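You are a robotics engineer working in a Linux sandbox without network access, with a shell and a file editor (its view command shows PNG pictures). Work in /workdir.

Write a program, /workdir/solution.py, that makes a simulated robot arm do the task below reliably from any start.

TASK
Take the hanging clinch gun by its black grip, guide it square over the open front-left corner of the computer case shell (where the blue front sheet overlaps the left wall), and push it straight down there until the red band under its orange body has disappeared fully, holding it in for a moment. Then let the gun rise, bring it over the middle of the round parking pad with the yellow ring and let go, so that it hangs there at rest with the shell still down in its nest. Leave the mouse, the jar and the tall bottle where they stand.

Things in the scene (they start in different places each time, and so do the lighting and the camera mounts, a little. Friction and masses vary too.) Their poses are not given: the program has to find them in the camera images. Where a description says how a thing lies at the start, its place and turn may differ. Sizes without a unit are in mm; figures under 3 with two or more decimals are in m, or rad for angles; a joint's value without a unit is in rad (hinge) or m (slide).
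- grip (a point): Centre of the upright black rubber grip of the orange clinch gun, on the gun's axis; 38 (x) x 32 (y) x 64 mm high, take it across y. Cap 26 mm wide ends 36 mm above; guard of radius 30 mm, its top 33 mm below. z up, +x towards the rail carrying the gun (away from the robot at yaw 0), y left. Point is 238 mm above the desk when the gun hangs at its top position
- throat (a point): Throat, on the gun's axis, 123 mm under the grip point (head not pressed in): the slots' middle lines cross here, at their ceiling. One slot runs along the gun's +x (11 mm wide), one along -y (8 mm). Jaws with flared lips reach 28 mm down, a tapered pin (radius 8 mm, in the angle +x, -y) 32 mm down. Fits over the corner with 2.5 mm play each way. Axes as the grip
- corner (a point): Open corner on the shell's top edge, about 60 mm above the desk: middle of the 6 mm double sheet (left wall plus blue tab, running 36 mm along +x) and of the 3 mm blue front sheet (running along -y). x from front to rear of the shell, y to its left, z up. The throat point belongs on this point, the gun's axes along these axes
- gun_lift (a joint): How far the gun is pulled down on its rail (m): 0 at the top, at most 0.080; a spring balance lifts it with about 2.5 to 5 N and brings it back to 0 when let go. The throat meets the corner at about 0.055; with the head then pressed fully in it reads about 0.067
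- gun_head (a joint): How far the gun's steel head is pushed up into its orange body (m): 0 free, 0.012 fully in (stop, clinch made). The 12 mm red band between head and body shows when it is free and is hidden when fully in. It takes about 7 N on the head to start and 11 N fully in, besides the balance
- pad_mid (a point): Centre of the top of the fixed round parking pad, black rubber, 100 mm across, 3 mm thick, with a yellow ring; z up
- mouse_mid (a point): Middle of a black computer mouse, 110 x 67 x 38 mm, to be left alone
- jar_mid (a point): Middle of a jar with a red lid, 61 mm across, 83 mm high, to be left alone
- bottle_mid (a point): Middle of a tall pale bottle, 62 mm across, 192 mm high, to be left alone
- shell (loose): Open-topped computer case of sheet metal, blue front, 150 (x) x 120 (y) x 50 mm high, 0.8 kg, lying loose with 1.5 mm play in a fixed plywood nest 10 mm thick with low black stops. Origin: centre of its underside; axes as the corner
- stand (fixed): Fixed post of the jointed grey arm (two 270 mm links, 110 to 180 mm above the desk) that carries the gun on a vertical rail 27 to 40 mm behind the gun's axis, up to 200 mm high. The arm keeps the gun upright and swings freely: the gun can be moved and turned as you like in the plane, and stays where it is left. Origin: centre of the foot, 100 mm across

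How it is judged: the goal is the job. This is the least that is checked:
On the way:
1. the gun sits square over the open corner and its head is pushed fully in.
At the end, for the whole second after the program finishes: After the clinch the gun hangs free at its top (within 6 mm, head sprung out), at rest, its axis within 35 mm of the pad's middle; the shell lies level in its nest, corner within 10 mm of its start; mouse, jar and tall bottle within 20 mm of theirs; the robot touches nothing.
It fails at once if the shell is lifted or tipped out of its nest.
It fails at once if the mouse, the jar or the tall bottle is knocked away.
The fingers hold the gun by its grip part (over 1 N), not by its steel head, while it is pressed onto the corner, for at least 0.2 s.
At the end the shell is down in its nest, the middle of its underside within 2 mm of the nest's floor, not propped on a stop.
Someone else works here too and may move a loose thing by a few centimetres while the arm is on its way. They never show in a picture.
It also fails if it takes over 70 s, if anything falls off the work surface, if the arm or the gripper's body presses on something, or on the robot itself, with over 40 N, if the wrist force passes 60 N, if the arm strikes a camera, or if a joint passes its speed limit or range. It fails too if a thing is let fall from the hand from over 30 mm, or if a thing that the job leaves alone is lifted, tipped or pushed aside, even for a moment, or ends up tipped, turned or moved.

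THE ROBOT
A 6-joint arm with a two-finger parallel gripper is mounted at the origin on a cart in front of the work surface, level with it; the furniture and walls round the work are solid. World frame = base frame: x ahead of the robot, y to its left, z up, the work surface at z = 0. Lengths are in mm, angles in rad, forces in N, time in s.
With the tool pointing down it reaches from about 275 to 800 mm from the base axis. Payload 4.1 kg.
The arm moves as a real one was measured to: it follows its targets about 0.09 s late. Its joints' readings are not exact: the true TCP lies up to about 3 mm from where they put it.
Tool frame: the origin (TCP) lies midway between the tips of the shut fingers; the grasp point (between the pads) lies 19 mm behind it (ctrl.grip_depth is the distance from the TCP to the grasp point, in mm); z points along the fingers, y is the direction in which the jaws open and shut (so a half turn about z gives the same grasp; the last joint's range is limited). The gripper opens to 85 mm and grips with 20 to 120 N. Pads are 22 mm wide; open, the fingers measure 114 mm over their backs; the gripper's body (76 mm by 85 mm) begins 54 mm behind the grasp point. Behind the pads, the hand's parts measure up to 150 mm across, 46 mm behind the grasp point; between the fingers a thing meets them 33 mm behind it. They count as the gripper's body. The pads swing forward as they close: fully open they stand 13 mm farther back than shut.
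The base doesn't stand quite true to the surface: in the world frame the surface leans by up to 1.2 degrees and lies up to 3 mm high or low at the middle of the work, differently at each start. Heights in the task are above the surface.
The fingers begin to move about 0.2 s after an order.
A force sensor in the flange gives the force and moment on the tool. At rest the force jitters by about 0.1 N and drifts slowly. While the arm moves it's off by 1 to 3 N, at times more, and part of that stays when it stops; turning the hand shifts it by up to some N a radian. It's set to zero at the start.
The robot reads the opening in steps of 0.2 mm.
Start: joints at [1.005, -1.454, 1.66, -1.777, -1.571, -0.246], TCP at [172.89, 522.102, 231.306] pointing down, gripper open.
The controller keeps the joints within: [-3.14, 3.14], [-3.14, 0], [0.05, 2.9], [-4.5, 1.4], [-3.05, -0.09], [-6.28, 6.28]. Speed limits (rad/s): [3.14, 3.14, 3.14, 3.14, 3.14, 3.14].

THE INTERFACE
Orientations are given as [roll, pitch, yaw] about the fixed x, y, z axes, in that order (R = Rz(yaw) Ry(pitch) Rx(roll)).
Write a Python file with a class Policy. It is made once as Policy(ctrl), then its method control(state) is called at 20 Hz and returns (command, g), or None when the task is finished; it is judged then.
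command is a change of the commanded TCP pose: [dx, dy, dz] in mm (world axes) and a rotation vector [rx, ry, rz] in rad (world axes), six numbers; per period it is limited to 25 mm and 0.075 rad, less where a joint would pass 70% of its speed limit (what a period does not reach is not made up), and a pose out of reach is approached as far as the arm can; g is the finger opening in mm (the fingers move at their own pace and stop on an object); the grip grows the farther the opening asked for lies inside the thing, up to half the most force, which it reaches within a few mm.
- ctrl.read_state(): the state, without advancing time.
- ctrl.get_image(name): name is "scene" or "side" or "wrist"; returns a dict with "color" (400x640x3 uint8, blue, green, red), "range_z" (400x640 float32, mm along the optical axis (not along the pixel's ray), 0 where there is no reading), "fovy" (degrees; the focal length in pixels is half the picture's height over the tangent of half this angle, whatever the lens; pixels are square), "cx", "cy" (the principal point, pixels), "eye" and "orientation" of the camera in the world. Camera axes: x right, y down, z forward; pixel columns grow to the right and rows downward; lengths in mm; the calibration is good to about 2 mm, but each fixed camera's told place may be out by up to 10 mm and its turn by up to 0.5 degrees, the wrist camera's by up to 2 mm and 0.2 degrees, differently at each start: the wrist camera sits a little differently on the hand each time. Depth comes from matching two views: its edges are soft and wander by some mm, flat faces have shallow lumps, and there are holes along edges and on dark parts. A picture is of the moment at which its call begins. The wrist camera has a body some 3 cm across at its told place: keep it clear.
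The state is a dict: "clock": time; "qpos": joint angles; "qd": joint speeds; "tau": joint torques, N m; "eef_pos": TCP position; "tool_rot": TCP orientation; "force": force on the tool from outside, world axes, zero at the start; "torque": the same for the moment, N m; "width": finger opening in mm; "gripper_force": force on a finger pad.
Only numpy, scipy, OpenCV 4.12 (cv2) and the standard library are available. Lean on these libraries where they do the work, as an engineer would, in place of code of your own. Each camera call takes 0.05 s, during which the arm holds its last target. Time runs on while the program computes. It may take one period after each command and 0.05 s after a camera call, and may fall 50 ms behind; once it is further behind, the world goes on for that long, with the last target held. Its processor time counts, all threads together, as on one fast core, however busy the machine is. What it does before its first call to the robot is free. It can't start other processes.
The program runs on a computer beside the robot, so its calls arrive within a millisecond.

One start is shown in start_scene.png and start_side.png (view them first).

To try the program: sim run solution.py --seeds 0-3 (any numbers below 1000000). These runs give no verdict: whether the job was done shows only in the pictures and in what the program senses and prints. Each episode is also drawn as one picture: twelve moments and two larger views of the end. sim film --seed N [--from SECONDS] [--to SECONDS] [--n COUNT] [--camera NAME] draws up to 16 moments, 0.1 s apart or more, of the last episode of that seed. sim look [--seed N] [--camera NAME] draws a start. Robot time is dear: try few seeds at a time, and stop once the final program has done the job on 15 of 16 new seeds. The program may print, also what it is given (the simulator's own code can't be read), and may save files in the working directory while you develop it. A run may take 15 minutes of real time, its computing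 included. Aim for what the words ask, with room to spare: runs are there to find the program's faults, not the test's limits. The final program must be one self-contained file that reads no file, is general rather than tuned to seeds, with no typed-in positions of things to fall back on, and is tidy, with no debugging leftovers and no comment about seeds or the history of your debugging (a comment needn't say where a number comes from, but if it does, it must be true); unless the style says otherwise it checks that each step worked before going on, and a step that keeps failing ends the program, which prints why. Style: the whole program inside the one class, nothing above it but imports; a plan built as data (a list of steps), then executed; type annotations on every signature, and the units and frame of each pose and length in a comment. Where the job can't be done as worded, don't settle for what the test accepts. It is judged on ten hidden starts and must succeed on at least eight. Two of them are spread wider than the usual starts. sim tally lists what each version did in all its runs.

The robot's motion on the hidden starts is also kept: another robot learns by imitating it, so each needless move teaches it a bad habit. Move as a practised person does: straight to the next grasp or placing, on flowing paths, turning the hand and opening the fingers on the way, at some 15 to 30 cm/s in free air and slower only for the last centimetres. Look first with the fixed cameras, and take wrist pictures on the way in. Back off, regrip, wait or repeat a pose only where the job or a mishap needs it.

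View /workdir/start_scene.png

View /workdir/start_side.png

```bash
cd /workdir; ls -la; sim --help; sim run --help; sim look --help; sim film --help; nproc; python3 -c "import matplotlib; print(1)"
```

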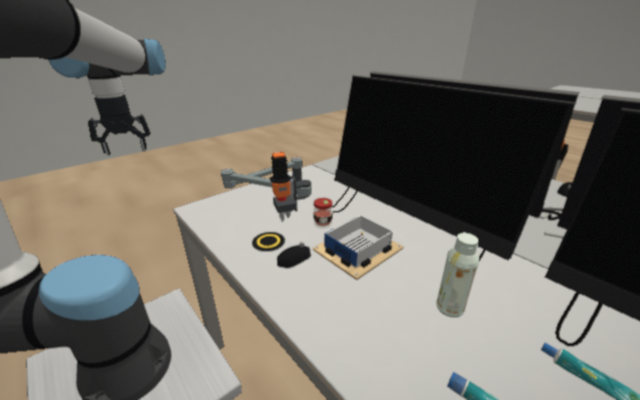

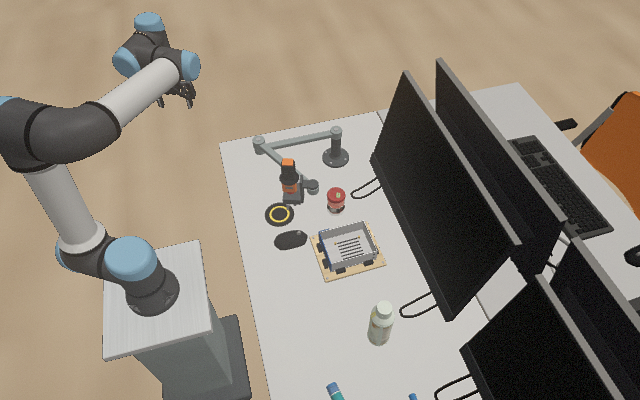

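```text
total 696
drwxr-xr-x  3 agent agent   4096 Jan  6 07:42 .
drwxr-xr-x 23 root  root    4096 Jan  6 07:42 ..
drwxr-xr-x  2 agent agent   4096 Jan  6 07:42 pics
-rw-r--r--  1 agent agent 288835 Jan  1  1970 start_scene.png
-rw-r--r--  1 agent agent 407915 Jan  1  1970 start_side.png
usage: sim [-h] {run,look,film,tally} ...

positional arguments:
  {run,look,film,tally}

options:
  -h, --help            show this help message and exit
usage: sim run [-h] [--seeds SEEDS] [--film] program

positional arguments:
  program

options:
  -h, --help     show this help message and exit
  --seeds SEEDS
  --film
usage: sim look [-h] [--seed SEED] [--camera CAMERA]

options:
  -h, --help       show this help message and exit
  --seed SEED
  --camera CAMERA
usage: sim film [-h] [--seed SEED] [--from START] [--to STOP] [--n N]
                [--camera CAMERA]

options:
  -h, --help       show this help message and exit
  --seed SEED
  --from START
  --to STOP
  --n N
  --camera CAMERA
4
Traceback (most recent call last):
  File "<string>", line 1, in <module>
    import matplotlib; print(1)
    ^^^^^^^^^^^^^^^^^
ModuleNotFoundError: No module named 'matplotlib'
```

```bash
cd /workdir; mkdir -p d; cat > probe.py <<'E'
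import numpy as np, pickle, time, os
class Policy:
    def __init__(s, ctrl):
        s.c=ctrl
    def control(s, st):
        d={n:s.c.get_image(n) for n in ("scene","side","wrist")}
        d['st']=st
        k=len([f for f in os.listdir('/workdir/d') if f.startswith('p')])
        pickle.dump(d,open(f'/workdir/d/p{k}.pkl','wb'))
        print(k,st, s.c.grip_depth)
        for n in ("scene","side","wrist"): print(n,{a:b for a,b in d[n].items() if a not in('color','range_z')})
        return None
E
sim run probe.py --seeds 0; ls d pics; sim look --seed 1 --camera wrist; sim look --seed 2; sim tally
```

```text
seed 0: ran (1.45 s)
  peaks (forces smoothed over 0.04 s; joint_speed as a share of its limit): {'wrist_N': 0.03, 'joint_speed': 0.0}
  printed:
    0 {'clock': 0.0, 'qpos': array([ 1.00488 , -1.453512,  1.660032, -1.777296, -1.5708  , -0.246132]), 'qd': array([ 0.00105274, -0.00070443, -0.00161855, -0.00109754, -0.00119079,
            0.00037519]), 'tau': array([-3.41302475e-02, -2.82741672e+01, -2.26096742e+01, -2.50268700e+00,
           -1.46098778e-02,  2.13844813e-03]), 'eef_pos': array([172.89324072, 522.08736859, 231.29665076]), 'tool_rot': array([-3.14159126e+00,  2.06091810e-05,  1.25101200e+00]), 'force': array([0., 0., 0.]), 'torque': array([-7.81701398e-05, -1.09987884e-03,  6.65328149e-04]), 'gripper_force': 0.0, 'width': 85.34} 18.700000000000003
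    scene {'fovy': 64.12129239127519, 'cx': 315.2936580789846, 'cy': 200.19603539217005, 'eye': array([  22.38481178, -557.35408619,  540.00040482]), 'orientation': array([-2.02216245,  0.04006491, -0.70249765])}
    side {'fovy': 47.98760458086849, 'cx': 321.56296774022906, 'cy': 202.57555740791042, 'eye': array([ 306.76389096, -717.96223996, 1187.8828686 ]), 'orientation': array([-2.4795635 ,  0.02292297, -0.29746189])}
    wrist {'fovy': 65.99514180624843, 'cx': 312.2050817984189, 'cy': 201.49585822358313, 'eye': array([202.86596189, 594.16074177, 374.02468179]), 'orientation': array([ 2.83260413e+00, -1.14053449e-03, -3.19398386e-01])}
1 run
d:
p0.pkl

pics:
picture: /workdir/pics/look_1.png
picture: /workdir/pics/look_2.png
version 1, probe.py: 1 runs, on seeds 0; peak wrist force 0 N, highest fall 0 mm, largest shift of a thing to be left alone 0 mm
The program as it stands hasn't run.
```

View /workdir/pics/look_1.png

View /workdir/pics/look_2.png

```bash
cd /workdir; cat > u.py <<'E'
import numpy as np, pickle, cv2
from scipy.spatial.transform import Rotation as Rot
def cloud(im):
    z=im['range_z']; f=200/np.tan(np.radians(im['fovy'])/2)
    v,u=np.mgrid[:400,:640]
    P=np.stack([(u-im['cx'])/f*z,(v-im['cy'])/f*z,z],-1)
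    return P@Rot.from_euler('xyz',im['orientation']).as_matrix().T+im['eye']
def proj(im,P):
    f=200/np.tan(np.radians(im['fovy'])/2)
    Q=(np.asarray(P)-im['eye'])@Rot.from_euler('xyz',im['orientation']).as_matrix()
    return np.stack([Q[...,0]/Q[...,2]*f+im['cx'],Q[...,1]/Q[...,2]*f+im['cy']],-1)
def hm(im,lo=-20,hi=300):
    P=cloud(im); h=cv2.applyColorMap(np.clip((P[...,2]-lo)/(hi-lo)*255,0,255).astype('u1'),cv2.COLORMAP_TURBO); h[im['range_z']==0]=0
    return h
E
python3 -c "
from u import *
d=pickle.load(open('d/p0.pkl','rb'))
r=[]
for n,(x,y) in (('scene',(210,135)),('side',(220,115))):
    im=d[n]; r.append(np.hstack([cv2.resize(a[y:y+170,x:x+210],None,fx=4,fy=4,interpolation=cv2.INTER_NEAREST) for a in (im['color'],hm(im))]))
cv2.imwrite('a.png',np.vstack(r))
"
```

View /workdir/a.png

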